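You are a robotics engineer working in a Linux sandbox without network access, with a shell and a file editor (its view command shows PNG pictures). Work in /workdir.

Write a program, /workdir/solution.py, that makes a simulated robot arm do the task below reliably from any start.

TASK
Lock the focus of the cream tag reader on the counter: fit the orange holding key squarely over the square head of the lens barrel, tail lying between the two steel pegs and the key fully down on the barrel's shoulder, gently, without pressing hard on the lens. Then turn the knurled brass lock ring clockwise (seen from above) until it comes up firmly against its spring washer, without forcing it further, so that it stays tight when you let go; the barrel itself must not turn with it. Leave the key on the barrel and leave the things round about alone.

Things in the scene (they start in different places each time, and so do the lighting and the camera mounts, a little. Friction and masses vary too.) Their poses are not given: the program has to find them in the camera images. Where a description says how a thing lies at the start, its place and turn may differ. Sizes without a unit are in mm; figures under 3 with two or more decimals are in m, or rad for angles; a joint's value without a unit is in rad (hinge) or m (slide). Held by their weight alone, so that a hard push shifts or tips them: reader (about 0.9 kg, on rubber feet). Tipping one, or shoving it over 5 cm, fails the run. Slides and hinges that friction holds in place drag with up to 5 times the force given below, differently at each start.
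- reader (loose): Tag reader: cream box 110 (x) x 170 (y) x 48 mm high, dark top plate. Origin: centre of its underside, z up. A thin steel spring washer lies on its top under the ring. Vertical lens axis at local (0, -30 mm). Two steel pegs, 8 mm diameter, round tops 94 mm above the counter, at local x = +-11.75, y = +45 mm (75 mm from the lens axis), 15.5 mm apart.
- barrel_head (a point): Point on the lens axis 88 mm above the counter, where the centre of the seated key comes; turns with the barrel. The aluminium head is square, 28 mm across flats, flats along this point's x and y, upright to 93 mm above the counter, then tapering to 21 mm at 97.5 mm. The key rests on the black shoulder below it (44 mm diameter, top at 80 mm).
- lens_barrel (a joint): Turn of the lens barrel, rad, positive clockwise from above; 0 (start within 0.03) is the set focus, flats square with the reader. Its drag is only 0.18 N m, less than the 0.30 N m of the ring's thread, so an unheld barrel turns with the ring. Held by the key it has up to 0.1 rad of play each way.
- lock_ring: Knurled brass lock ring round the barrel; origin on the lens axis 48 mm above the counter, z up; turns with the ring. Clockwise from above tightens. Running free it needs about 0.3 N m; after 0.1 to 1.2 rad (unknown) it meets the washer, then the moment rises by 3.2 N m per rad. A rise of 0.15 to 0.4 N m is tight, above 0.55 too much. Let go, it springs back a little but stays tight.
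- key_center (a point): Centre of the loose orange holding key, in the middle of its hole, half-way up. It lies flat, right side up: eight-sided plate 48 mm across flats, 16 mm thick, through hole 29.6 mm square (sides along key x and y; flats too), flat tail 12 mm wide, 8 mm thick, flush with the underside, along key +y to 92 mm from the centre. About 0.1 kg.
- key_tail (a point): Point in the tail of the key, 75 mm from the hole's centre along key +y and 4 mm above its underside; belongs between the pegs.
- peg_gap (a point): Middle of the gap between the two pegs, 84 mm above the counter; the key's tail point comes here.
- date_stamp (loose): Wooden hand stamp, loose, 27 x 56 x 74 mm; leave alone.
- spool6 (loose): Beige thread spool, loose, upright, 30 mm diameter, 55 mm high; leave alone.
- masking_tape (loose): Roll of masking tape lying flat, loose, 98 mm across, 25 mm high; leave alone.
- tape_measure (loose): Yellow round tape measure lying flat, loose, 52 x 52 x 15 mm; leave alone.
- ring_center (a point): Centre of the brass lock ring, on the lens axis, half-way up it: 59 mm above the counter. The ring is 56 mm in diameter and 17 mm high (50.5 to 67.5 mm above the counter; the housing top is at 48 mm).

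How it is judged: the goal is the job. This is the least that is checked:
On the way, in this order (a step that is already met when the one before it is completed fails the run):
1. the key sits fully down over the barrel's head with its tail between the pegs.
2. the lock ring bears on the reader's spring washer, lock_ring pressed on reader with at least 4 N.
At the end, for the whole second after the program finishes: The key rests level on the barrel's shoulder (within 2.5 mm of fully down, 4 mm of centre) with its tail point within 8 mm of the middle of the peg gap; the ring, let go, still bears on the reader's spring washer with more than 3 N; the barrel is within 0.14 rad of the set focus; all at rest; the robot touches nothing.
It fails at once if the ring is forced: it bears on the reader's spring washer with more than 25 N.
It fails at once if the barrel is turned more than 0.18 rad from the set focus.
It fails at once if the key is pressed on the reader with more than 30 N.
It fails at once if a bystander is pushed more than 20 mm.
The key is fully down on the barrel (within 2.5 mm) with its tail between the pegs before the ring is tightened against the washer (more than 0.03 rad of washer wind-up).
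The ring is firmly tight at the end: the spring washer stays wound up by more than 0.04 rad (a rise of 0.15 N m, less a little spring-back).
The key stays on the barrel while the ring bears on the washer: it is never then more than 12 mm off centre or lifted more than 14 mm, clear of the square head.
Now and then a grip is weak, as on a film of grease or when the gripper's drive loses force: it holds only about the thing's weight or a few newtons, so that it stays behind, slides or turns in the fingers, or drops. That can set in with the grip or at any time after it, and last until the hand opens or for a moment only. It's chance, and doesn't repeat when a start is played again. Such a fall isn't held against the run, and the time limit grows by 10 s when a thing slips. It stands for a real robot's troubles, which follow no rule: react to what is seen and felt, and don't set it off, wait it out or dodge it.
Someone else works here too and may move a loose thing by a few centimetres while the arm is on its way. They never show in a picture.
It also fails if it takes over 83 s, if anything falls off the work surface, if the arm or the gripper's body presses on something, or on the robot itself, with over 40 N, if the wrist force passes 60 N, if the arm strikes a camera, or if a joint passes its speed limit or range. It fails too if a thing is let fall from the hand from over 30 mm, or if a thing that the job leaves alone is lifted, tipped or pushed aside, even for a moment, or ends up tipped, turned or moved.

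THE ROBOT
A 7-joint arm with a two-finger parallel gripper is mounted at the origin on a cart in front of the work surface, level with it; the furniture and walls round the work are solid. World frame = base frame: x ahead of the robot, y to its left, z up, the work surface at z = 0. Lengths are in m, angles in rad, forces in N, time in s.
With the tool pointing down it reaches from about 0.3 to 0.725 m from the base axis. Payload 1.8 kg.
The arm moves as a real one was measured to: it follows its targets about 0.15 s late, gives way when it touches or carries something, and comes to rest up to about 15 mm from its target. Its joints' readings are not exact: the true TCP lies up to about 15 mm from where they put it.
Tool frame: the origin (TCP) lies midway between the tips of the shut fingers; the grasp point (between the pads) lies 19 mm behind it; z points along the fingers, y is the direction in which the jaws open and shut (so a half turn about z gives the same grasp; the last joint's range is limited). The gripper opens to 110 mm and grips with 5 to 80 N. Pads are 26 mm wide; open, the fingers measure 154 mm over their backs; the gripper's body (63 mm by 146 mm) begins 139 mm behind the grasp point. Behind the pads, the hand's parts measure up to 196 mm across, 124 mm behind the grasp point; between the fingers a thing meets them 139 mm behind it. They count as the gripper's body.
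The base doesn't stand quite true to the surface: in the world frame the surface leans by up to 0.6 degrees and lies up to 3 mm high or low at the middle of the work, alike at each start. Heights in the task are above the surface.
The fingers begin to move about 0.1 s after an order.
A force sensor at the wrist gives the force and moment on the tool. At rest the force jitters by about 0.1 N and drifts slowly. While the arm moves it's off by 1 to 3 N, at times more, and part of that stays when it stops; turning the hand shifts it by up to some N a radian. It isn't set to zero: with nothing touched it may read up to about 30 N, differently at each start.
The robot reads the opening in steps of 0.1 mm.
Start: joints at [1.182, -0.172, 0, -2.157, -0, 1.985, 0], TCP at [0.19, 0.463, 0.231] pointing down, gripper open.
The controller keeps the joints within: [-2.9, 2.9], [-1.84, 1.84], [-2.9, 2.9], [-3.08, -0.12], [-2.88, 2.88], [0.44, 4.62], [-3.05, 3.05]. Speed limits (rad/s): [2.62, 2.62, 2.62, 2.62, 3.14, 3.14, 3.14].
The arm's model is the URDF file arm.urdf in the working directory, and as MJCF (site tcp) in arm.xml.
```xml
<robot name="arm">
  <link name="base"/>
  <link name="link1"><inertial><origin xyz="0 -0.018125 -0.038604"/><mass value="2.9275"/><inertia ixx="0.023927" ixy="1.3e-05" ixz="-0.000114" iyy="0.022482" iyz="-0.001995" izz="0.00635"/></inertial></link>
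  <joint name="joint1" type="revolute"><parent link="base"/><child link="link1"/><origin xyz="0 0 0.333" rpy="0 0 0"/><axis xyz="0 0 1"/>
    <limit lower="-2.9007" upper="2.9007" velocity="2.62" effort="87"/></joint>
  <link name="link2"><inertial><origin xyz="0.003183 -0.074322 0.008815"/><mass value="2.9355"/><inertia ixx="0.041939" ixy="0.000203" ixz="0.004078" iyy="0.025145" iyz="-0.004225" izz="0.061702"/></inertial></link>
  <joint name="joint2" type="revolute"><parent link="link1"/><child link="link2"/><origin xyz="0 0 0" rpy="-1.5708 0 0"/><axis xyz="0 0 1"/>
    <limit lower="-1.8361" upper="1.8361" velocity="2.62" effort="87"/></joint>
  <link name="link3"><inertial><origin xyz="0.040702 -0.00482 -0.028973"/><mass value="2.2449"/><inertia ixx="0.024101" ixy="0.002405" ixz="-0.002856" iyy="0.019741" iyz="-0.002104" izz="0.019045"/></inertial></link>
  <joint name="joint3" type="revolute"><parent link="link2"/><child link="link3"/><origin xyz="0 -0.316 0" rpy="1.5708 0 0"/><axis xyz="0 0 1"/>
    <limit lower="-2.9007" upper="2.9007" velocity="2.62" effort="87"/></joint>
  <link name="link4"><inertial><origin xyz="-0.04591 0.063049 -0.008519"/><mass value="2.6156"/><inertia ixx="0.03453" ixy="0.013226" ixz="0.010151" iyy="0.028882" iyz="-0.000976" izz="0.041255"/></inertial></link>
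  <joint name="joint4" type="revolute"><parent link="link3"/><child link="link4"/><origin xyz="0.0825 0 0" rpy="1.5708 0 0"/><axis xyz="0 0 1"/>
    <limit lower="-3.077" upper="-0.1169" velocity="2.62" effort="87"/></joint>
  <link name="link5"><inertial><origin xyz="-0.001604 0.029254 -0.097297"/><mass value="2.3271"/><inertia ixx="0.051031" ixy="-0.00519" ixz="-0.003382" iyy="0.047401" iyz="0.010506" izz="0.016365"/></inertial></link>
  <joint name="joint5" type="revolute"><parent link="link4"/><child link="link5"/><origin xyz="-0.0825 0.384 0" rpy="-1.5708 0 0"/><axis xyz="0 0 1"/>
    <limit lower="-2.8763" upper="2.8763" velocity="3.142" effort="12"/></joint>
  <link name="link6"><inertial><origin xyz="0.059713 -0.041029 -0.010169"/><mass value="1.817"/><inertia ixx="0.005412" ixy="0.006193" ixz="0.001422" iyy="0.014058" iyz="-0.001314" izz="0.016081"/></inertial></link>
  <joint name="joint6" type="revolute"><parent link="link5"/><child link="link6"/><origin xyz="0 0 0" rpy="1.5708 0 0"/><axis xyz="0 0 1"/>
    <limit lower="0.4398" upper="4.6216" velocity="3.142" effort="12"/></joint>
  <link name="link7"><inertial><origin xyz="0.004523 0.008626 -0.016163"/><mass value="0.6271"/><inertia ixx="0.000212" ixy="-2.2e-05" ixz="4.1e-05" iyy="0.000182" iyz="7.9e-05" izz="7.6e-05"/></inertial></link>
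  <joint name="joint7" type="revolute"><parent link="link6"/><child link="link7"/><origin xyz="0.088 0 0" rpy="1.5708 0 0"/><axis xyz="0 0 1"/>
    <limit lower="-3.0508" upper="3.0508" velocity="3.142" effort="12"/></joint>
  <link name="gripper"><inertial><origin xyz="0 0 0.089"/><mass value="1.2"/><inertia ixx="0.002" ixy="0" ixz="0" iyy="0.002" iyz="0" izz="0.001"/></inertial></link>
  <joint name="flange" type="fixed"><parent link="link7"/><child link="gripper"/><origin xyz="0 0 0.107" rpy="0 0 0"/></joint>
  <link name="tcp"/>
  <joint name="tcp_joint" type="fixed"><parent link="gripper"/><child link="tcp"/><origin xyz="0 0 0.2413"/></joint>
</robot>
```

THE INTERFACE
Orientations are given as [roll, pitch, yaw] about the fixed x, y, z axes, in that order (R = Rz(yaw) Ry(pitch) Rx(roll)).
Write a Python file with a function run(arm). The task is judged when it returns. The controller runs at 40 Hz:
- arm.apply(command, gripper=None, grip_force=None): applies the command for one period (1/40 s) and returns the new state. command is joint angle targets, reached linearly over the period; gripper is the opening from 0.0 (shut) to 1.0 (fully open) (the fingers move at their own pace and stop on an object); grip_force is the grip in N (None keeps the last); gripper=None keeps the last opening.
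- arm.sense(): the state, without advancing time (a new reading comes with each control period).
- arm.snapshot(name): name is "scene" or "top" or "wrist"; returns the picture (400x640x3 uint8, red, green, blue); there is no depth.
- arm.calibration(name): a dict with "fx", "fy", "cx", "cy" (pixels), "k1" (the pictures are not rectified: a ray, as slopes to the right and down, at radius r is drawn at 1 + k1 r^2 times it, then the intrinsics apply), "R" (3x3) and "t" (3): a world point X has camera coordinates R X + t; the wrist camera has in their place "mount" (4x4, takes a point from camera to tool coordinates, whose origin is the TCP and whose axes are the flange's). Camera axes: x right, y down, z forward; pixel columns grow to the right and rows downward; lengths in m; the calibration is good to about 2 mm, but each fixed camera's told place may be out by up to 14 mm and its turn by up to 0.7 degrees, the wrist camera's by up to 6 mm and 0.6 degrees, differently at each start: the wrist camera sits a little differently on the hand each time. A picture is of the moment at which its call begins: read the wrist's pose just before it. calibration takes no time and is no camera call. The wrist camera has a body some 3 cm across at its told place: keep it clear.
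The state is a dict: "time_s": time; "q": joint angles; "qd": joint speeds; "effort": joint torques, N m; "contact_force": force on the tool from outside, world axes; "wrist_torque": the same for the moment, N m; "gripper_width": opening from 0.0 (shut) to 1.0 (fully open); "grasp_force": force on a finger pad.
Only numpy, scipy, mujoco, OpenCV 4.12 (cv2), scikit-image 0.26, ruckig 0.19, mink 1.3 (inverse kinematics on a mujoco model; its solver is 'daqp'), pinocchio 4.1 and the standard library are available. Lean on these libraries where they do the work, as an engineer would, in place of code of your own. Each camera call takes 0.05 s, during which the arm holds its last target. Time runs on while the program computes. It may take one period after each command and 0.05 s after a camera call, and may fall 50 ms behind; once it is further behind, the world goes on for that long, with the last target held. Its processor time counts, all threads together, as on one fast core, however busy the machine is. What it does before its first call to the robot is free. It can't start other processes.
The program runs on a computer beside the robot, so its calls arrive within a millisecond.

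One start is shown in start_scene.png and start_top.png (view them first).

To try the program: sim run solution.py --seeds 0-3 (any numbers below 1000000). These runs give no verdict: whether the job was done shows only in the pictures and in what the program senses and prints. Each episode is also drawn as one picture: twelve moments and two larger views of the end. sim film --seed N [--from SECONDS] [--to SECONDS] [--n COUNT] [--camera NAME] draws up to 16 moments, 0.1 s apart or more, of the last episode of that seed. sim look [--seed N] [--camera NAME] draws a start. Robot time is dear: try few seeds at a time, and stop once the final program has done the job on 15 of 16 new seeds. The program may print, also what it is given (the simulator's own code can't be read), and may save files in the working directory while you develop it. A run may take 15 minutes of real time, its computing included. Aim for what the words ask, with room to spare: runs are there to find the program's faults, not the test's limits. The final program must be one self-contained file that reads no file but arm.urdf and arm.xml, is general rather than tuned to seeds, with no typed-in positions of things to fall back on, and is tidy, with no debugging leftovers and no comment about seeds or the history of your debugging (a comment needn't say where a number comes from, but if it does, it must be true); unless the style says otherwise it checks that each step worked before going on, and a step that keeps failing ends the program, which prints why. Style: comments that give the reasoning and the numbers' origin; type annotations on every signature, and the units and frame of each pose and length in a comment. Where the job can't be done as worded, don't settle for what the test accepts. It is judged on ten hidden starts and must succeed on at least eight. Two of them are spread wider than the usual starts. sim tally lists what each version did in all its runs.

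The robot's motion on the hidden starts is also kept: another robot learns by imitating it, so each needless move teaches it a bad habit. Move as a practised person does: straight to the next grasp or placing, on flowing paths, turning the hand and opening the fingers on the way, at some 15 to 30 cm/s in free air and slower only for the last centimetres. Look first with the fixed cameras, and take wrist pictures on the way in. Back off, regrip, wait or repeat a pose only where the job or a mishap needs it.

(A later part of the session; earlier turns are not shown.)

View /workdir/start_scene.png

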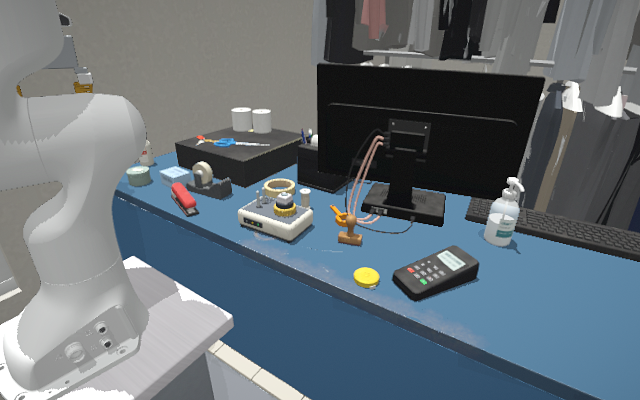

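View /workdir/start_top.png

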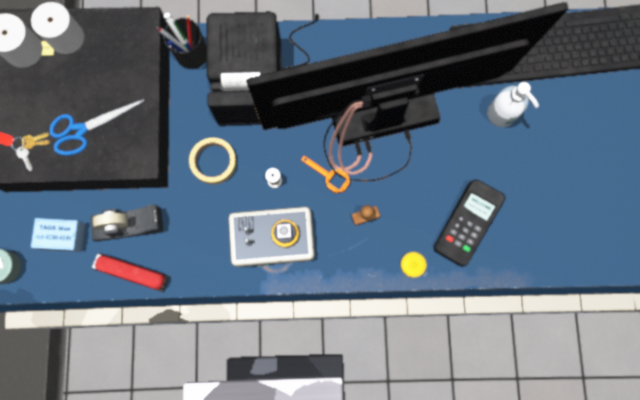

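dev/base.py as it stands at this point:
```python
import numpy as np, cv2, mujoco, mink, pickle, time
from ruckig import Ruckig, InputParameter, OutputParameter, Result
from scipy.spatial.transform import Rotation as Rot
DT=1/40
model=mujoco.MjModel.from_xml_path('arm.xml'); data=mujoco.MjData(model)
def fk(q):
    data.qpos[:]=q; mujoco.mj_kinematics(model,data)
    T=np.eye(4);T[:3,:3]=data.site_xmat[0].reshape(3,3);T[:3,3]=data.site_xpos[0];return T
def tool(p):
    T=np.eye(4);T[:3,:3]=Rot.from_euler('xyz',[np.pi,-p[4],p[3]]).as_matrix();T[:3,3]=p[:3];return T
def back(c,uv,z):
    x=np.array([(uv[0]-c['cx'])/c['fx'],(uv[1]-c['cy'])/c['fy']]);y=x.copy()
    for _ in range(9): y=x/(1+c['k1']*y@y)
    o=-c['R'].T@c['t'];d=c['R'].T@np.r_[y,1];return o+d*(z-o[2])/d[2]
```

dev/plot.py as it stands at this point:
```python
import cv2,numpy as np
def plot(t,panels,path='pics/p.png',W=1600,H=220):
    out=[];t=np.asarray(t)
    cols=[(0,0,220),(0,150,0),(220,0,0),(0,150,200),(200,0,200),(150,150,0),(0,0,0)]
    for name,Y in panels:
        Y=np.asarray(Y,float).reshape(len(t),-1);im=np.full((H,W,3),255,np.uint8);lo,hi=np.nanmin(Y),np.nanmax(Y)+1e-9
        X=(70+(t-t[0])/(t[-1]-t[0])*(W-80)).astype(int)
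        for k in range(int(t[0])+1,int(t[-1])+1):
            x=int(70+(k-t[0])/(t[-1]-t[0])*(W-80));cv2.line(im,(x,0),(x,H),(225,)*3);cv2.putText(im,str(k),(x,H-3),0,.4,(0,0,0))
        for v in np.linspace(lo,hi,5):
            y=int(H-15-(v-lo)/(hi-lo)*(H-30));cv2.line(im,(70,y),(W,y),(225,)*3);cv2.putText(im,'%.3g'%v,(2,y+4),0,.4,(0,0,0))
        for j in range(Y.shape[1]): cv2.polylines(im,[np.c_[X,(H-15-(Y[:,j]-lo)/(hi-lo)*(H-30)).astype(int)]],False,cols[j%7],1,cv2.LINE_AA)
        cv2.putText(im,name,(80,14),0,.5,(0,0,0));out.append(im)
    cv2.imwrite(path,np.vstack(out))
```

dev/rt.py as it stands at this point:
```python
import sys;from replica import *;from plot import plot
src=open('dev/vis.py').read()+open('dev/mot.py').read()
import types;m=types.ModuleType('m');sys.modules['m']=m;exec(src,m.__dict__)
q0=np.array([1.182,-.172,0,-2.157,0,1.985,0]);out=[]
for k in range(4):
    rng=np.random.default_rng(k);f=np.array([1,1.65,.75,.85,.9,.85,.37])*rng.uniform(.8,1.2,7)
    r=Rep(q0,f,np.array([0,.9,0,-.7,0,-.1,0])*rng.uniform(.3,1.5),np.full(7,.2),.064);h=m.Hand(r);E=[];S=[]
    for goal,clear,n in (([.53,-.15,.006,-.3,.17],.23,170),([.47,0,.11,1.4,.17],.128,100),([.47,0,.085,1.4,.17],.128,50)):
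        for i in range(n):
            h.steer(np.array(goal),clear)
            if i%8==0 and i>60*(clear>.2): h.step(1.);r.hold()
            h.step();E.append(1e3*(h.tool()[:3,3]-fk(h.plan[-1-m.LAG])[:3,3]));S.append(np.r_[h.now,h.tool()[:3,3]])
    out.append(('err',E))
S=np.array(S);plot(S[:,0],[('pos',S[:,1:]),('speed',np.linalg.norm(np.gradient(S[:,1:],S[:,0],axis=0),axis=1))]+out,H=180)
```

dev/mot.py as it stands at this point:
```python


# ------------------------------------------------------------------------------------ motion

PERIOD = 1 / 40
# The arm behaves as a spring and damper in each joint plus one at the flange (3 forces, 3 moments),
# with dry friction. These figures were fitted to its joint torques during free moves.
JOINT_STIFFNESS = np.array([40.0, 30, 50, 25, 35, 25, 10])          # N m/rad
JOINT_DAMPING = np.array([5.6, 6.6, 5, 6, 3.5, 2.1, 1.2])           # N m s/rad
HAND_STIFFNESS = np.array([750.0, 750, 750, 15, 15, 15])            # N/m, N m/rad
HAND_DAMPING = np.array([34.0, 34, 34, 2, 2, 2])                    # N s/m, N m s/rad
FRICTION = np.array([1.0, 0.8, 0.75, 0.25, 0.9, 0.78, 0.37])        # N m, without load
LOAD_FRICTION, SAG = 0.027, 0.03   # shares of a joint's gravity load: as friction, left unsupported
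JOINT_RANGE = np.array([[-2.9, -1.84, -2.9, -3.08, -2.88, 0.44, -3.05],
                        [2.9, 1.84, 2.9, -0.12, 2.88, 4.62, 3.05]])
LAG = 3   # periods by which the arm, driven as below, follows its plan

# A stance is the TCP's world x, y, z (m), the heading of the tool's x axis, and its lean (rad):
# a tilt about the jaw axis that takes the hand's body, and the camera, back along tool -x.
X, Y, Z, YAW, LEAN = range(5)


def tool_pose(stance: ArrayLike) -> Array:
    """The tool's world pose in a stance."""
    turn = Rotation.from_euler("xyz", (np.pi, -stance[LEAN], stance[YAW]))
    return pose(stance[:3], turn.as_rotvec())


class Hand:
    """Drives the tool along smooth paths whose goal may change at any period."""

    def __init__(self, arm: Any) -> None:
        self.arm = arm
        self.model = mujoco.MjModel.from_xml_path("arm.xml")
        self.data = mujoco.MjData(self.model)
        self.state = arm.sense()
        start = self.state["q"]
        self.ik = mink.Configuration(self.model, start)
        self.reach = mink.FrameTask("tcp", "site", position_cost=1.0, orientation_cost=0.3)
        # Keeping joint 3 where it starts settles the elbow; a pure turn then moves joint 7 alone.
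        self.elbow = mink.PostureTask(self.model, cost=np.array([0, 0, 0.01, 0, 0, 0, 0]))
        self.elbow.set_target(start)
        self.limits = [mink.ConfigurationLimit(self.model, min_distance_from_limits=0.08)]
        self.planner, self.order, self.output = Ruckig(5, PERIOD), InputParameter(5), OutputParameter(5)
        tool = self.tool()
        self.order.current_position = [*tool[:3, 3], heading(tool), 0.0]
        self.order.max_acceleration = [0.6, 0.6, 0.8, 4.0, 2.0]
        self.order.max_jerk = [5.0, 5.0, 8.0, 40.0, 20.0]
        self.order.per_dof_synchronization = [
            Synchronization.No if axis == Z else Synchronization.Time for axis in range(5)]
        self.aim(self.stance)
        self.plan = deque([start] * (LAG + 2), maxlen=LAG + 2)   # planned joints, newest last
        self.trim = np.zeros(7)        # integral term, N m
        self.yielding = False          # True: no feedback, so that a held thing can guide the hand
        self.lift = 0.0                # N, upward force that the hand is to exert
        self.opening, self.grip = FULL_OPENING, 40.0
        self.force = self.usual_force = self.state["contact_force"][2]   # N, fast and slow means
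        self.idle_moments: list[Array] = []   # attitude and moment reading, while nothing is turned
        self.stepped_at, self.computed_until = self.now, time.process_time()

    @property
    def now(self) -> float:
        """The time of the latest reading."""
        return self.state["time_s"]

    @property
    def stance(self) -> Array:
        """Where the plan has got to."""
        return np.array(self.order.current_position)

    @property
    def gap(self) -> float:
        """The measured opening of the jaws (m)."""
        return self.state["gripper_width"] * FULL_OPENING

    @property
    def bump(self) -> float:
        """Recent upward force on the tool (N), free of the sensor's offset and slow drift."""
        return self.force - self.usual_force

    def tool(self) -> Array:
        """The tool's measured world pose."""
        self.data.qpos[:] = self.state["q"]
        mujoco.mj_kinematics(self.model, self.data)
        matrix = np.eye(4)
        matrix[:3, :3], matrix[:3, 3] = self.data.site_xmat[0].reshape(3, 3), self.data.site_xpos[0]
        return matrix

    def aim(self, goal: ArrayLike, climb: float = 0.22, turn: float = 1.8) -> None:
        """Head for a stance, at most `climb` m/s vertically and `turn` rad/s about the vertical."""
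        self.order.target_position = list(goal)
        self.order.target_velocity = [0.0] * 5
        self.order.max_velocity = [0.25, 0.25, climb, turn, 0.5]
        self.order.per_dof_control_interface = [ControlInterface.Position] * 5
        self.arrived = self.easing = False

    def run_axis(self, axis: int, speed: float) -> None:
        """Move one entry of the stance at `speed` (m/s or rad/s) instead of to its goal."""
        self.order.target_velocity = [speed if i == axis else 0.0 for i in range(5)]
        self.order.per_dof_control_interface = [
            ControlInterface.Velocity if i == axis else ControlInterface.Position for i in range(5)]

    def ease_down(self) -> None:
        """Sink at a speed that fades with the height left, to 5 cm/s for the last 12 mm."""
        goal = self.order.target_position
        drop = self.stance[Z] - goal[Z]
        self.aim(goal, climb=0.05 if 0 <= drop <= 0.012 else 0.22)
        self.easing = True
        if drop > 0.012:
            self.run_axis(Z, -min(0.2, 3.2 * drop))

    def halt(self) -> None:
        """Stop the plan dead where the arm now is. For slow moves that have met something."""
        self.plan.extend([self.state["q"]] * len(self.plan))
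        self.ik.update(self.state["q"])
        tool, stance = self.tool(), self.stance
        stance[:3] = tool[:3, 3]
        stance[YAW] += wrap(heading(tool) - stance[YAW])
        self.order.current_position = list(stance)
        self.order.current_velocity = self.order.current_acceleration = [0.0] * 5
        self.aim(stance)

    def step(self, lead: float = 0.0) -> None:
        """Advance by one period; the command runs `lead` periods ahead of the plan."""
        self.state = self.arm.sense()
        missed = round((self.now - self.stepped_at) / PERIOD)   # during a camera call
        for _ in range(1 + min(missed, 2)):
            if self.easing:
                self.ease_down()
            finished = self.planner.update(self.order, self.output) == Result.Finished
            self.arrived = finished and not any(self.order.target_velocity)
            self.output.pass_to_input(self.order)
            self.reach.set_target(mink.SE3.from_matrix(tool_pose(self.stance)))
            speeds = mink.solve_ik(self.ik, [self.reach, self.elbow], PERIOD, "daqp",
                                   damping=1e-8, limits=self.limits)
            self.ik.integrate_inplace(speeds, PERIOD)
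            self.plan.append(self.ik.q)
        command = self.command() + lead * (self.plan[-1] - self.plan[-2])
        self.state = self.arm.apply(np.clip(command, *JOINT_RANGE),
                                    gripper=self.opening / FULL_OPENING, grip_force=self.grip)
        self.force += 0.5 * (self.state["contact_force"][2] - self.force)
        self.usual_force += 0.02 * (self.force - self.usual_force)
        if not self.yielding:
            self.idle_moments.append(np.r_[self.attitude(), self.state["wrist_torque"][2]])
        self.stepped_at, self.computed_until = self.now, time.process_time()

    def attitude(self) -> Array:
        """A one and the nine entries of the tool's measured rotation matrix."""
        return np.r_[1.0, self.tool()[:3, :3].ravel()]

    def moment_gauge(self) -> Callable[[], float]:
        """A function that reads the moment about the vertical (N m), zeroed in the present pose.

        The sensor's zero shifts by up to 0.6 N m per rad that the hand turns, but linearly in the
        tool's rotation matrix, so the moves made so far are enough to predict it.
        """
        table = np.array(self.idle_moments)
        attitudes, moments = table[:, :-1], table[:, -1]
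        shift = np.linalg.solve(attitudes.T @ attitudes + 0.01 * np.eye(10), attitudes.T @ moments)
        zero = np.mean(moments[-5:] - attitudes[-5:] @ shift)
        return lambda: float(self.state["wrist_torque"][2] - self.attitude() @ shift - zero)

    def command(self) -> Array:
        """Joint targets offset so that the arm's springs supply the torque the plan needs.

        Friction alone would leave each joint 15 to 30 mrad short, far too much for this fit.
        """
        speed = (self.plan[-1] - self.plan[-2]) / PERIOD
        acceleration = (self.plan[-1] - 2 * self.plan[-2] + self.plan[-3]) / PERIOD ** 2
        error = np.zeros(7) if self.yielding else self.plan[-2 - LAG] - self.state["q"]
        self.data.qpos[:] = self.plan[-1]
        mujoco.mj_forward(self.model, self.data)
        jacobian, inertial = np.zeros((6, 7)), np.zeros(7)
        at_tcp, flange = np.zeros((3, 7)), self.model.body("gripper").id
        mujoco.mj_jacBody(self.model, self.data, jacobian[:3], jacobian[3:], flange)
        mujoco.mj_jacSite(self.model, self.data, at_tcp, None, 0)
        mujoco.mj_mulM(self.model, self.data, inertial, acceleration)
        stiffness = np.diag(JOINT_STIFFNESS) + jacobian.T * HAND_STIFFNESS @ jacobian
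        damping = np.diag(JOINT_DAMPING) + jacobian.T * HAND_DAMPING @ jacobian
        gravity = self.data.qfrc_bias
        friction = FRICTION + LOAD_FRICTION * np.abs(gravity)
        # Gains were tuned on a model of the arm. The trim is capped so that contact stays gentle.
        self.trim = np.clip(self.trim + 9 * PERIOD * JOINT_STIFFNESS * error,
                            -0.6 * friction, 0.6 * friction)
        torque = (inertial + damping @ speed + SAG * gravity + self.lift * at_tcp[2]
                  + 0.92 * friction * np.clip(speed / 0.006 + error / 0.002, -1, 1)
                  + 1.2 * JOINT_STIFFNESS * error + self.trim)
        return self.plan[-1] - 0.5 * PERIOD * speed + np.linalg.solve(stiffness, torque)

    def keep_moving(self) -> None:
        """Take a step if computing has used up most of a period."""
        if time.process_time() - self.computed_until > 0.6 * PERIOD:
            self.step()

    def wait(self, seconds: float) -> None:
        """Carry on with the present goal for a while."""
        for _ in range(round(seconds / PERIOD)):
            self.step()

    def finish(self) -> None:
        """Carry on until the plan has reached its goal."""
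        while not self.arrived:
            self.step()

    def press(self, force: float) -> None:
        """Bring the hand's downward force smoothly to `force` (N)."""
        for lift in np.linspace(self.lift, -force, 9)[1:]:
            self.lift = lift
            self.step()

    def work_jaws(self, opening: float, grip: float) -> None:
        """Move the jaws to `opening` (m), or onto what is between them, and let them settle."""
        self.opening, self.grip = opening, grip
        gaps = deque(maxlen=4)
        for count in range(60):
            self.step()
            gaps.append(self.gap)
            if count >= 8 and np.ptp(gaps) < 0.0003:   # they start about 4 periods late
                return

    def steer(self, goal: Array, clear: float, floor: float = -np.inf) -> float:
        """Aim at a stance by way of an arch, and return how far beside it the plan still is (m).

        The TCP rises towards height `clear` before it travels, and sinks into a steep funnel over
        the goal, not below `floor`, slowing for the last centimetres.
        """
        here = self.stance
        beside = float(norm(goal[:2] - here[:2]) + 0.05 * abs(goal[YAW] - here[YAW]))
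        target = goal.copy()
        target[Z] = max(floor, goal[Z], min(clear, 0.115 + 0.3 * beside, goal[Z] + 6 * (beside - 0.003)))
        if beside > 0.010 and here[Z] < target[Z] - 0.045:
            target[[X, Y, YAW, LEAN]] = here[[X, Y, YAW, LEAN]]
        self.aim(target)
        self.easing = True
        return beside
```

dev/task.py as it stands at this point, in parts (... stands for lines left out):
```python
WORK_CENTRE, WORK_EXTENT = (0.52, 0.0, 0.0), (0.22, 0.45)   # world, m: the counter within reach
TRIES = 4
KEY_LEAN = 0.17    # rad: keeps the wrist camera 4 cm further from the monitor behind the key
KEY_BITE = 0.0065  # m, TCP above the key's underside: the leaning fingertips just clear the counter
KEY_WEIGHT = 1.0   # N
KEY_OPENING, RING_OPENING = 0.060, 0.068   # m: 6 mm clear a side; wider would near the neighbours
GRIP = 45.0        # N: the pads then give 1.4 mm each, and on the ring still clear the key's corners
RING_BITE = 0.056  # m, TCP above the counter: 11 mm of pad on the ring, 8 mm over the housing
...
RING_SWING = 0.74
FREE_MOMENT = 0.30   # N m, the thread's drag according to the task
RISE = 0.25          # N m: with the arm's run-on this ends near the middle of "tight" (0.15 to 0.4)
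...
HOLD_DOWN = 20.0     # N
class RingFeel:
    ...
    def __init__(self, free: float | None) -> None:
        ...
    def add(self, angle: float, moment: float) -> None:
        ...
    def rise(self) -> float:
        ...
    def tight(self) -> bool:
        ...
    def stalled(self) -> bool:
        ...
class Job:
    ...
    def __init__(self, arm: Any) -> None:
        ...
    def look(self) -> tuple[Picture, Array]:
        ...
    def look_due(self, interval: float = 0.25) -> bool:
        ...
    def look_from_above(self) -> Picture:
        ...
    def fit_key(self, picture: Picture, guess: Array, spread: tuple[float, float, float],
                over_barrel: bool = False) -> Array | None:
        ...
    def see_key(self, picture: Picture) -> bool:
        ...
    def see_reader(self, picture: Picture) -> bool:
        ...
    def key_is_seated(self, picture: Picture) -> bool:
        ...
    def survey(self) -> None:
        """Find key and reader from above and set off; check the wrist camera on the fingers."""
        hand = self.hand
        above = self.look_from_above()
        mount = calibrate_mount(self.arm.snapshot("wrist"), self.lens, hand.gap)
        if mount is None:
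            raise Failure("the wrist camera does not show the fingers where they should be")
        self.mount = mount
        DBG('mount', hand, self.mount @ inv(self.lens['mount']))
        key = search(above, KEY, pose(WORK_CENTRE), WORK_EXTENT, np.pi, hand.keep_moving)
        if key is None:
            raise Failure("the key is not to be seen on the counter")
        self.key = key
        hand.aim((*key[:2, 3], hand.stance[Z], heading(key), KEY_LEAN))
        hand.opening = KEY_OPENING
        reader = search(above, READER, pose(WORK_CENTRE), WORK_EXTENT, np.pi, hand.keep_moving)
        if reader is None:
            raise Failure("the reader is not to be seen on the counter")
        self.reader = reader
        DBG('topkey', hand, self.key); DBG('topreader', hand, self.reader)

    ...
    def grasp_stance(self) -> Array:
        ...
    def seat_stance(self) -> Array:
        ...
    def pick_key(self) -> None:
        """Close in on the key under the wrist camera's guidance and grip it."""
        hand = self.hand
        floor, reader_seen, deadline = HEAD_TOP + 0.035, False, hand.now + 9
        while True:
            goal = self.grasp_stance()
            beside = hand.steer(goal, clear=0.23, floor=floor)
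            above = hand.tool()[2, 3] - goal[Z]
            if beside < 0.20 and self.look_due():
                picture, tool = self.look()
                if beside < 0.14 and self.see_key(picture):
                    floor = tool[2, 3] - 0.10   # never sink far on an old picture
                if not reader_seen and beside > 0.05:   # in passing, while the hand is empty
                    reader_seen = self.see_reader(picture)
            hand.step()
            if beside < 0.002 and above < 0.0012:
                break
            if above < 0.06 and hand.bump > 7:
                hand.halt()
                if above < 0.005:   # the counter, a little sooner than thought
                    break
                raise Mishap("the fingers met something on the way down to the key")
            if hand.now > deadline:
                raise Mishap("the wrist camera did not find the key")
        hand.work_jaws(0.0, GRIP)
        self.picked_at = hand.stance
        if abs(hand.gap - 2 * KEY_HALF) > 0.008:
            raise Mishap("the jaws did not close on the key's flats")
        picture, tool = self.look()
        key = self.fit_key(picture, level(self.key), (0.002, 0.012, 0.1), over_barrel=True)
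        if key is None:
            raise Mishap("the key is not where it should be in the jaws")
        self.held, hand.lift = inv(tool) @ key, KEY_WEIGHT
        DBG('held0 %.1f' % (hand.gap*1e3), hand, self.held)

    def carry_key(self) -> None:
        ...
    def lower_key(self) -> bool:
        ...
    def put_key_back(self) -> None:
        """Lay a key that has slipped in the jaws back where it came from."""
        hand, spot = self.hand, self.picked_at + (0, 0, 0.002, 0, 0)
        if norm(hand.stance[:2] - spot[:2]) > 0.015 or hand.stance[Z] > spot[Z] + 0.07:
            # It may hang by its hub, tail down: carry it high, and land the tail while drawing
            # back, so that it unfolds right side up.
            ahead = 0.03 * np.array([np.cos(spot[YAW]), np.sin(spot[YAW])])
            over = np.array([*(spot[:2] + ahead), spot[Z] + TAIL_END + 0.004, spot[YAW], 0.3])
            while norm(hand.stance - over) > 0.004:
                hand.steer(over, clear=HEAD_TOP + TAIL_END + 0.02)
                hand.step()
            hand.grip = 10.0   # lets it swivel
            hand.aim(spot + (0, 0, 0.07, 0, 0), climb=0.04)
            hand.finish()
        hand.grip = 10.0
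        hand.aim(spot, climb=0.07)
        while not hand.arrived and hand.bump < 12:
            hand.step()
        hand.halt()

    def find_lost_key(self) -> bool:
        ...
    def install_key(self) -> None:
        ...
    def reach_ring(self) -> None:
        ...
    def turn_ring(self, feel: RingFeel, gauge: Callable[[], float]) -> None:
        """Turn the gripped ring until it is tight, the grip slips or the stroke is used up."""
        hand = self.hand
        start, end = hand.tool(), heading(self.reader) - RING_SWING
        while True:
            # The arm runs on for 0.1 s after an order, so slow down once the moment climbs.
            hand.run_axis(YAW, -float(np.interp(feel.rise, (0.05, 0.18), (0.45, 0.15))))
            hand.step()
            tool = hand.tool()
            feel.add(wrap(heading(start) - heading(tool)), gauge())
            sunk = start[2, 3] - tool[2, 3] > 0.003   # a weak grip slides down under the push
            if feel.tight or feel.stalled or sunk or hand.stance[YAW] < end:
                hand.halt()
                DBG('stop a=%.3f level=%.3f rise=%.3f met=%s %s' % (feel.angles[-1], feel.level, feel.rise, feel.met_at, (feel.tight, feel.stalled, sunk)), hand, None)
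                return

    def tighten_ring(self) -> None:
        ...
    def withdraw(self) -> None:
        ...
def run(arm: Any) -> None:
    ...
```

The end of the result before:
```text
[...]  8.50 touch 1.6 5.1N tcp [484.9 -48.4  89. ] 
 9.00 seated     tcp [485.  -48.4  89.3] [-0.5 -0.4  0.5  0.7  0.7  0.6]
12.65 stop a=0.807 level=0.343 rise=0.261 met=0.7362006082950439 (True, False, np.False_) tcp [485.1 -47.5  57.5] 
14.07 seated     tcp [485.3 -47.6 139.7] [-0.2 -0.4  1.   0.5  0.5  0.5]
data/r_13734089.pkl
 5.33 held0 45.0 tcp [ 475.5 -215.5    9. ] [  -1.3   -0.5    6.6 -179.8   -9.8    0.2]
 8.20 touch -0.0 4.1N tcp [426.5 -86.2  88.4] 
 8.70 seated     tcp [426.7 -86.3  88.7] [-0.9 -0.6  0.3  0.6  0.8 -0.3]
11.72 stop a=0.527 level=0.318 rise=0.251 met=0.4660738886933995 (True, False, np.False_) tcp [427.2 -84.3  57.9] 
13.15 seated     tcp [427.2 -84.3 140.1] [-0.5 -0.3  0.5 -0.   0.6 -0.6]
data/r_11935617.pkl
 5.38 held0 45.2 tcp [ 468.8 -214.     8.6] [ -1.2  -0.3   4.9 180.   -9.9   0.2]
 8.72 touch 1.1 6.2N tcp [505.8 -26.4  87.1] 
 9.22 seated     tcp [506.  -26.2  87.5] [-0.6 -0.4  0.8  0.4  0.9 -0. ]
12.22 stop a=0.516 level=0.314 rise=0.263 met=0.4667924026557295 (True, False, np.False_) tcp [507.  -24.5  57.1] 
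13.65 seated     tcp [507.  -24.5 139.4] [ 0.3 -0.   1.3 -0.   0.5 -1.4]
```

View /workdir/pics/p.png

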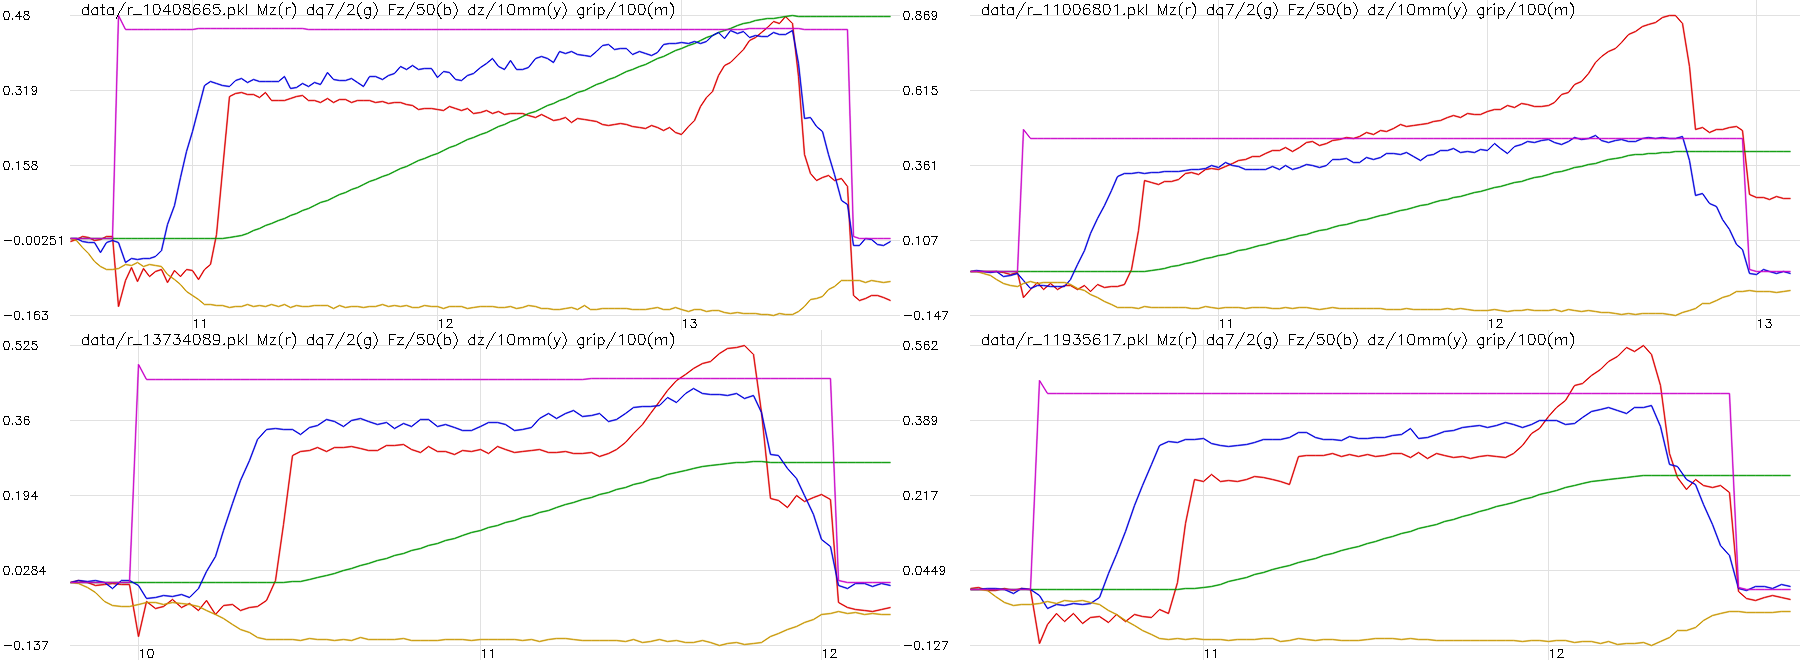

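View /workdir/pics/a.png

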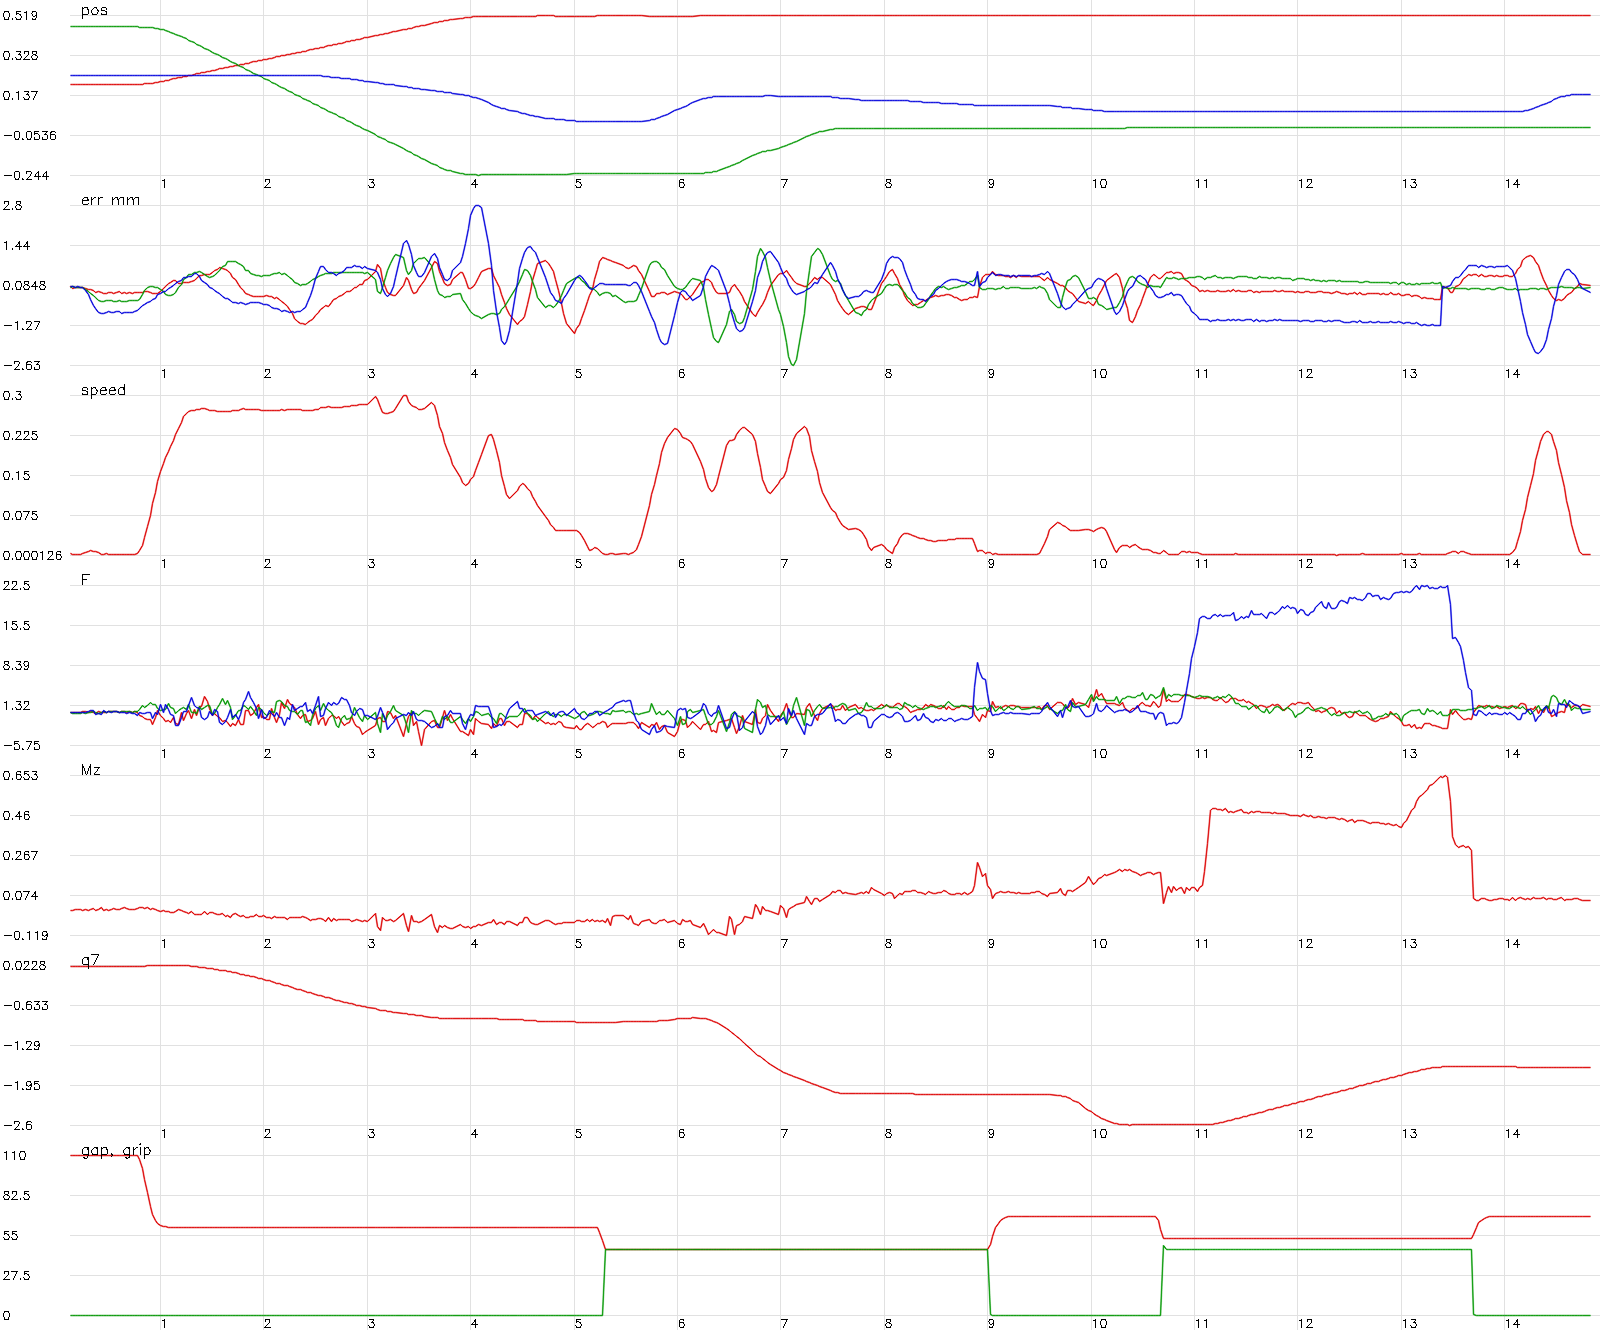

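```bash
cd /workdir; cat > dev/an15.py <<'E'
from base import *;from plot import plot;import sys
out=[]
for f in sys.argv[1:]:
    log=pickle.load(open(f,'rb'))['log'];t=np.array([l[0]['time_s'] for l in log]);k=t<11.5;t=t[k]
    T=np.array([fk(l[2]) for l in log])[k];P=np.c_[T[:,:3,3],np.unwrap(np.arctan2(T[:,1,0],T[:,0,0]))*.1];V=np.gradient(P,t,axis=0)
    plot(t,[('plan vx vy vz yawrate/10, speed',np.c_[V,np.linalg.norm(V[:,:3],axis=1)])],H=300);out.append(cv2.imread('pics/p.png'))
cv2.imwrite('pics/p.png',np.vstack(out))
E
python dev/an15.py $(grep -o 'data/r_[0-9]*.pkl' data/last.txt)
```

View /workdir/pics/p.png

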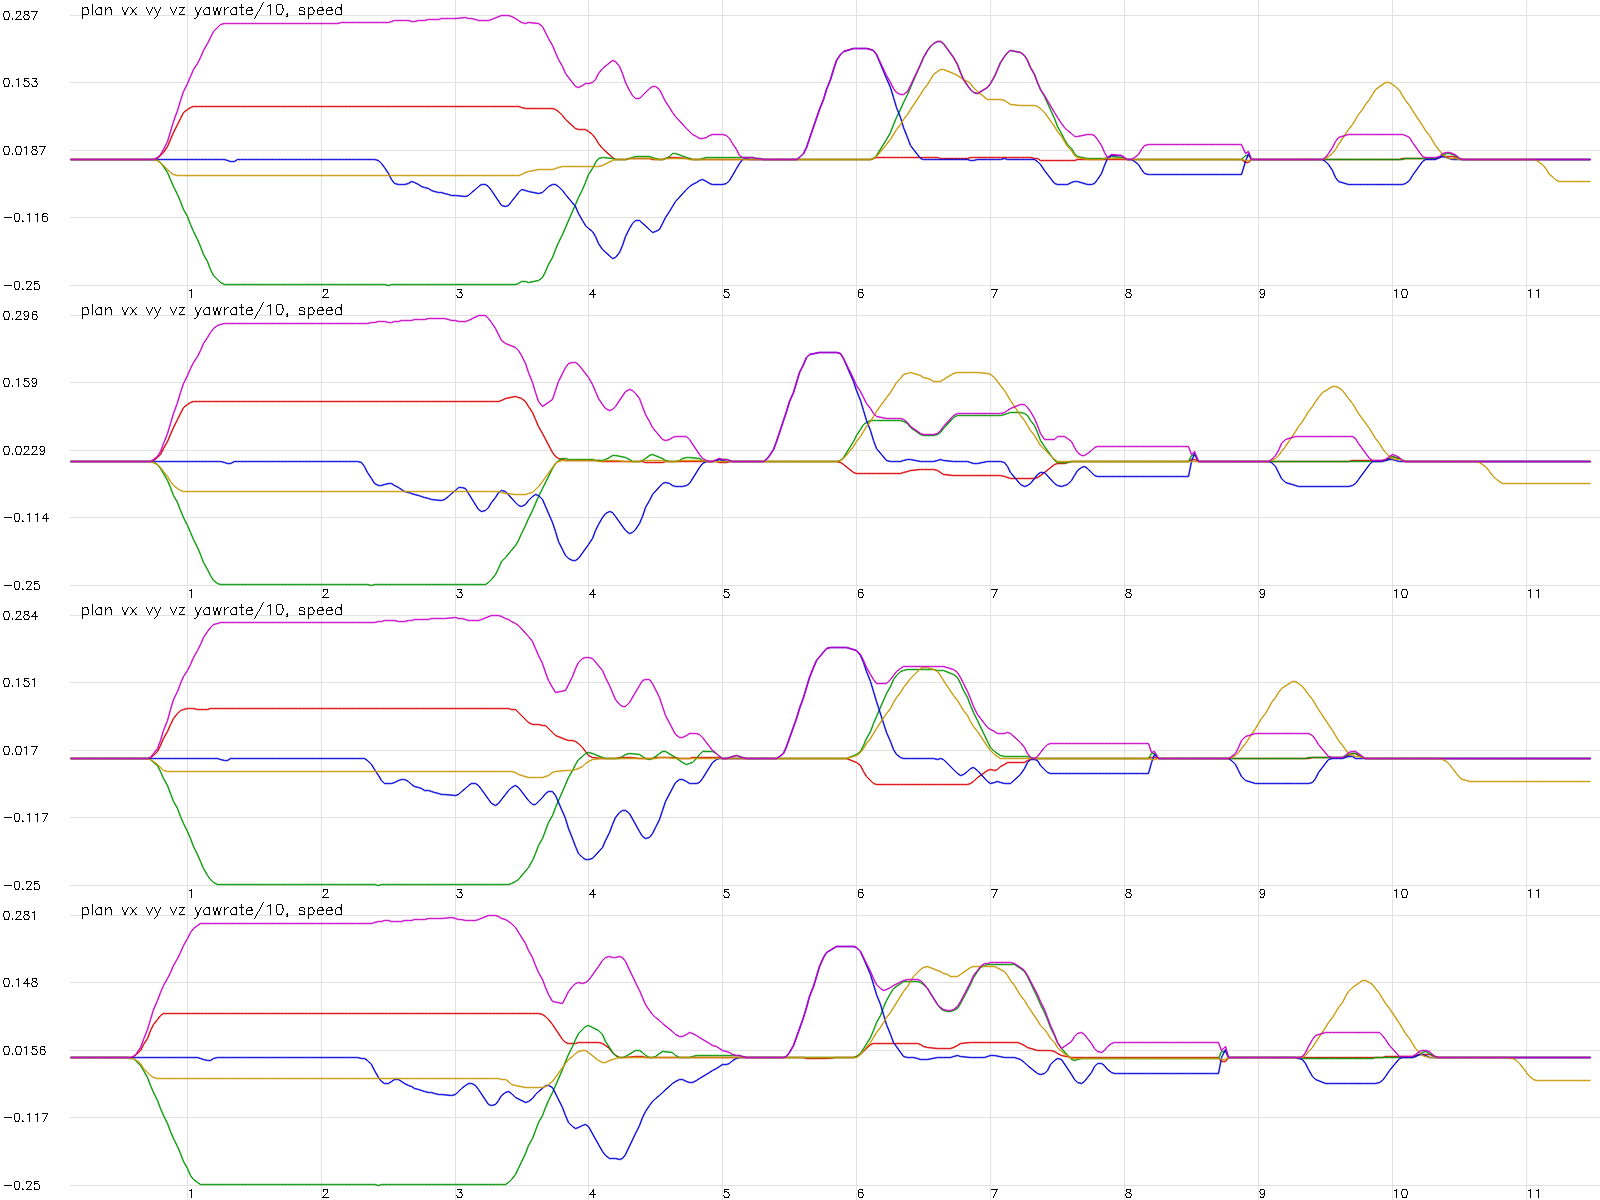

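```bash
cd /workdir; python - <<'E'
s=open('dev/mot.py').read()
a=s.index("    def aim(");b=s.index("    def halt(")
s=s[:a]+'''    def aim(self, goal: ArrayLike, climb: float = 0.22) -> None:
        """Head straight for a stance, at most `climb` m/s vertically."""
        self.order.target_position = list(goal)
        self.order.max_velocity = [TRAVEL_SPEED, TRAVEL_SPEED, climb, TURN_SPEED, LEAN_SPEED]
        self.run_axes({})
        self.arrived, self.arch = False, None

    def run_axes(self, speeds: dict[int, float]) -> None:
        """Move these entries of the stance at set speeds (m/s or rad/s), the rest to the goal."""
        self.order.target_velocity = [speeds.get(axis, 0.0) for axis in range(5)]
        self.order.per_dof_control_interface = [
            ControlInterface.Velocity if axis in speeds else ControlInterface.Position
            for axis in range(5)]

    def steer(self, goal: Array, clear: float, floor: float = -np.inf) -> float:
        """Head for a stance by way of an arch, and return how far beside it the plan is (m).

        The TCP rises towards world height `clear` before it travels, and sinks down a steep
        funnel over the goal, but not below world height `floor`.
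        """
        self.arrived, self.arch = False, (goal, clear, floor)
        return self.beside(goal)

    def beside(self, goal: Array) -> float:
        """How far the fingers are from being over their places in a stance (m)."""
        rest = goal - self.stance
        return float(norm(rest[:2]) + 0.05 * abs(rest[YAW]))

    def follow_arch(self, goal: Array, clear: float, floor: float) -> None:
        """Set this period's speeds along the arch, so that a refined goal only bends the path."""
        here, beside, target = self.stance, self.beside(goal), goal.copy()
        glide = HEAD_TOP + 0.02 + 0.3 * beside   # from afar, a shallow slope above the barrel
        target[Z] = max(floor, goal[Z], min(clear, glide, goal[Z] + 6 * (beside - 0.003)))
        if beside > 0.010 and here[Z] < min(target[Z] - 0.045, HEAD_TOP):
            target[[X, Y, YAW, LEAN]] = here[[X, Y, YAW, LEAN]]   # up first
        rest = target - here
        far, turn = norm(rest[:2]), abs(rest[YAW])
        # Time to go at full speed, or when braking at about half the planner's limits.
        seconds = max(far / TRAVEL_SPEED, turn / TURN_SPEED, np.sqrt(far / 0.7), np.sqrt(turn / 4))
        speeds = {axis: rest[axis] / seconds for axis in (X, Y, YAW)} if seconds > 0.22 else {}
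        if rest[Z] < -0.012:   # sink at a speed that fades to 4 cm/s for the last 12 mm
            speeds[Z] = max(-0.2, 3.2 * rest[Z])
        self.aim(target, climb=0.042 if -0.012 <= rest[Z] <= 0 else 0.22)
        self.run_axes(speeds)
        self.arch = (goal, clear, floor)

'''+s[b:]
s=s[:s.index("\n    def steer(self, goal: Array, clear: float, floor: float = -np.inf) -> float:\n        \"\"\"Aim at")]
s=s.replace('''            if self.easing:
                self.ease_down()
''','''            if self.arch is not None:
                self.follow_arch(*self.arch)
''')
s=s.replace('''        self.order.per_dof_synchronization = [
            Synchronization.No if axis == Z else Synchronization.Time for axis in range(5)]
''','''        self.order.synchronization = Synchronization.No
        self.arrived = True
        self.arch: tuple[Array, float, float] | None = None   # the arguments of steer()
''')
s=s.replace("[0.6, 0.6, 0.8, 4.0, 2.0]","[0.7, 0.7, 0.8, 4.5, 2.0]").replace("[5.0, 5.0, 8.0, 40.0, 20.0]","[7.0, 7.0, 8.0, 45.0, 20.0]")
s=s.replace("LAG = 3 ","TRAVEL_SPEED, TURN_SPEED, LEAN_SPEED = 0.27, 1.8, 0.3               # m/s, rad/s, rad/s\nLAG = 3 ")
open('dev/mot.py','w').write(s)
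s=open('dev/task.py').read()
s=s.replace("hand.run_axis(YAW, -float(np.interp(feel.rise, (0.05, 0.18), (0.45, 0.15))))","hand.run_axes({YAW: -float(np.interp(feel.rise, (0.05, 0.18), (0.45, 0.15)))})")
s=s.replace("hand.aim((*key[:2, 3], hand.stance[Z], heading(key), KEY_LEAN))","hand.steer(self.grasp_stance(), clear=hand.stance[Z], floor=hand.stance[Z])")
s=s.replace("tool[2, 3] - 0.10 ","tool[2, 3] - 0.13 ")
s=s.replace("            hand.aim(spot + (0, 0, 0.07, 0, 0), climb=0.04)\n            hand.finish()\n","""            for share in np.linspace(0, 1, 30):
                hand.aim(over + share * (spot + (0, 0, 0.07, 0, 0) - over))
                hand.step()
""")
open('dev/task.py','w').write(s)
s=open('dev/rt.py').read()
s=s.replace("h.steer(np.array(goal),clear)","h.steer(np.array(goal)+(np.random.default_rng(i//8).normal(0,.0003,5) if i<n-25 else 0),clear)").replace("('speed',np.linalg.norm(np.gradient(S[:,1:],S[:,0],axis=0),axis=1))]+out","('speed',np.c_[(V:=np.gradient(S[:,1:],S[:,0],axis=0)),np.linalg.norm(V,axis=1)])]+out[:2]").replace("H=180","H=260").replace("range(4)","range(2)")
open('dev/rt.py','w').write(s)
E
python dev/rt.py
```

View /workdir/pics/p.png

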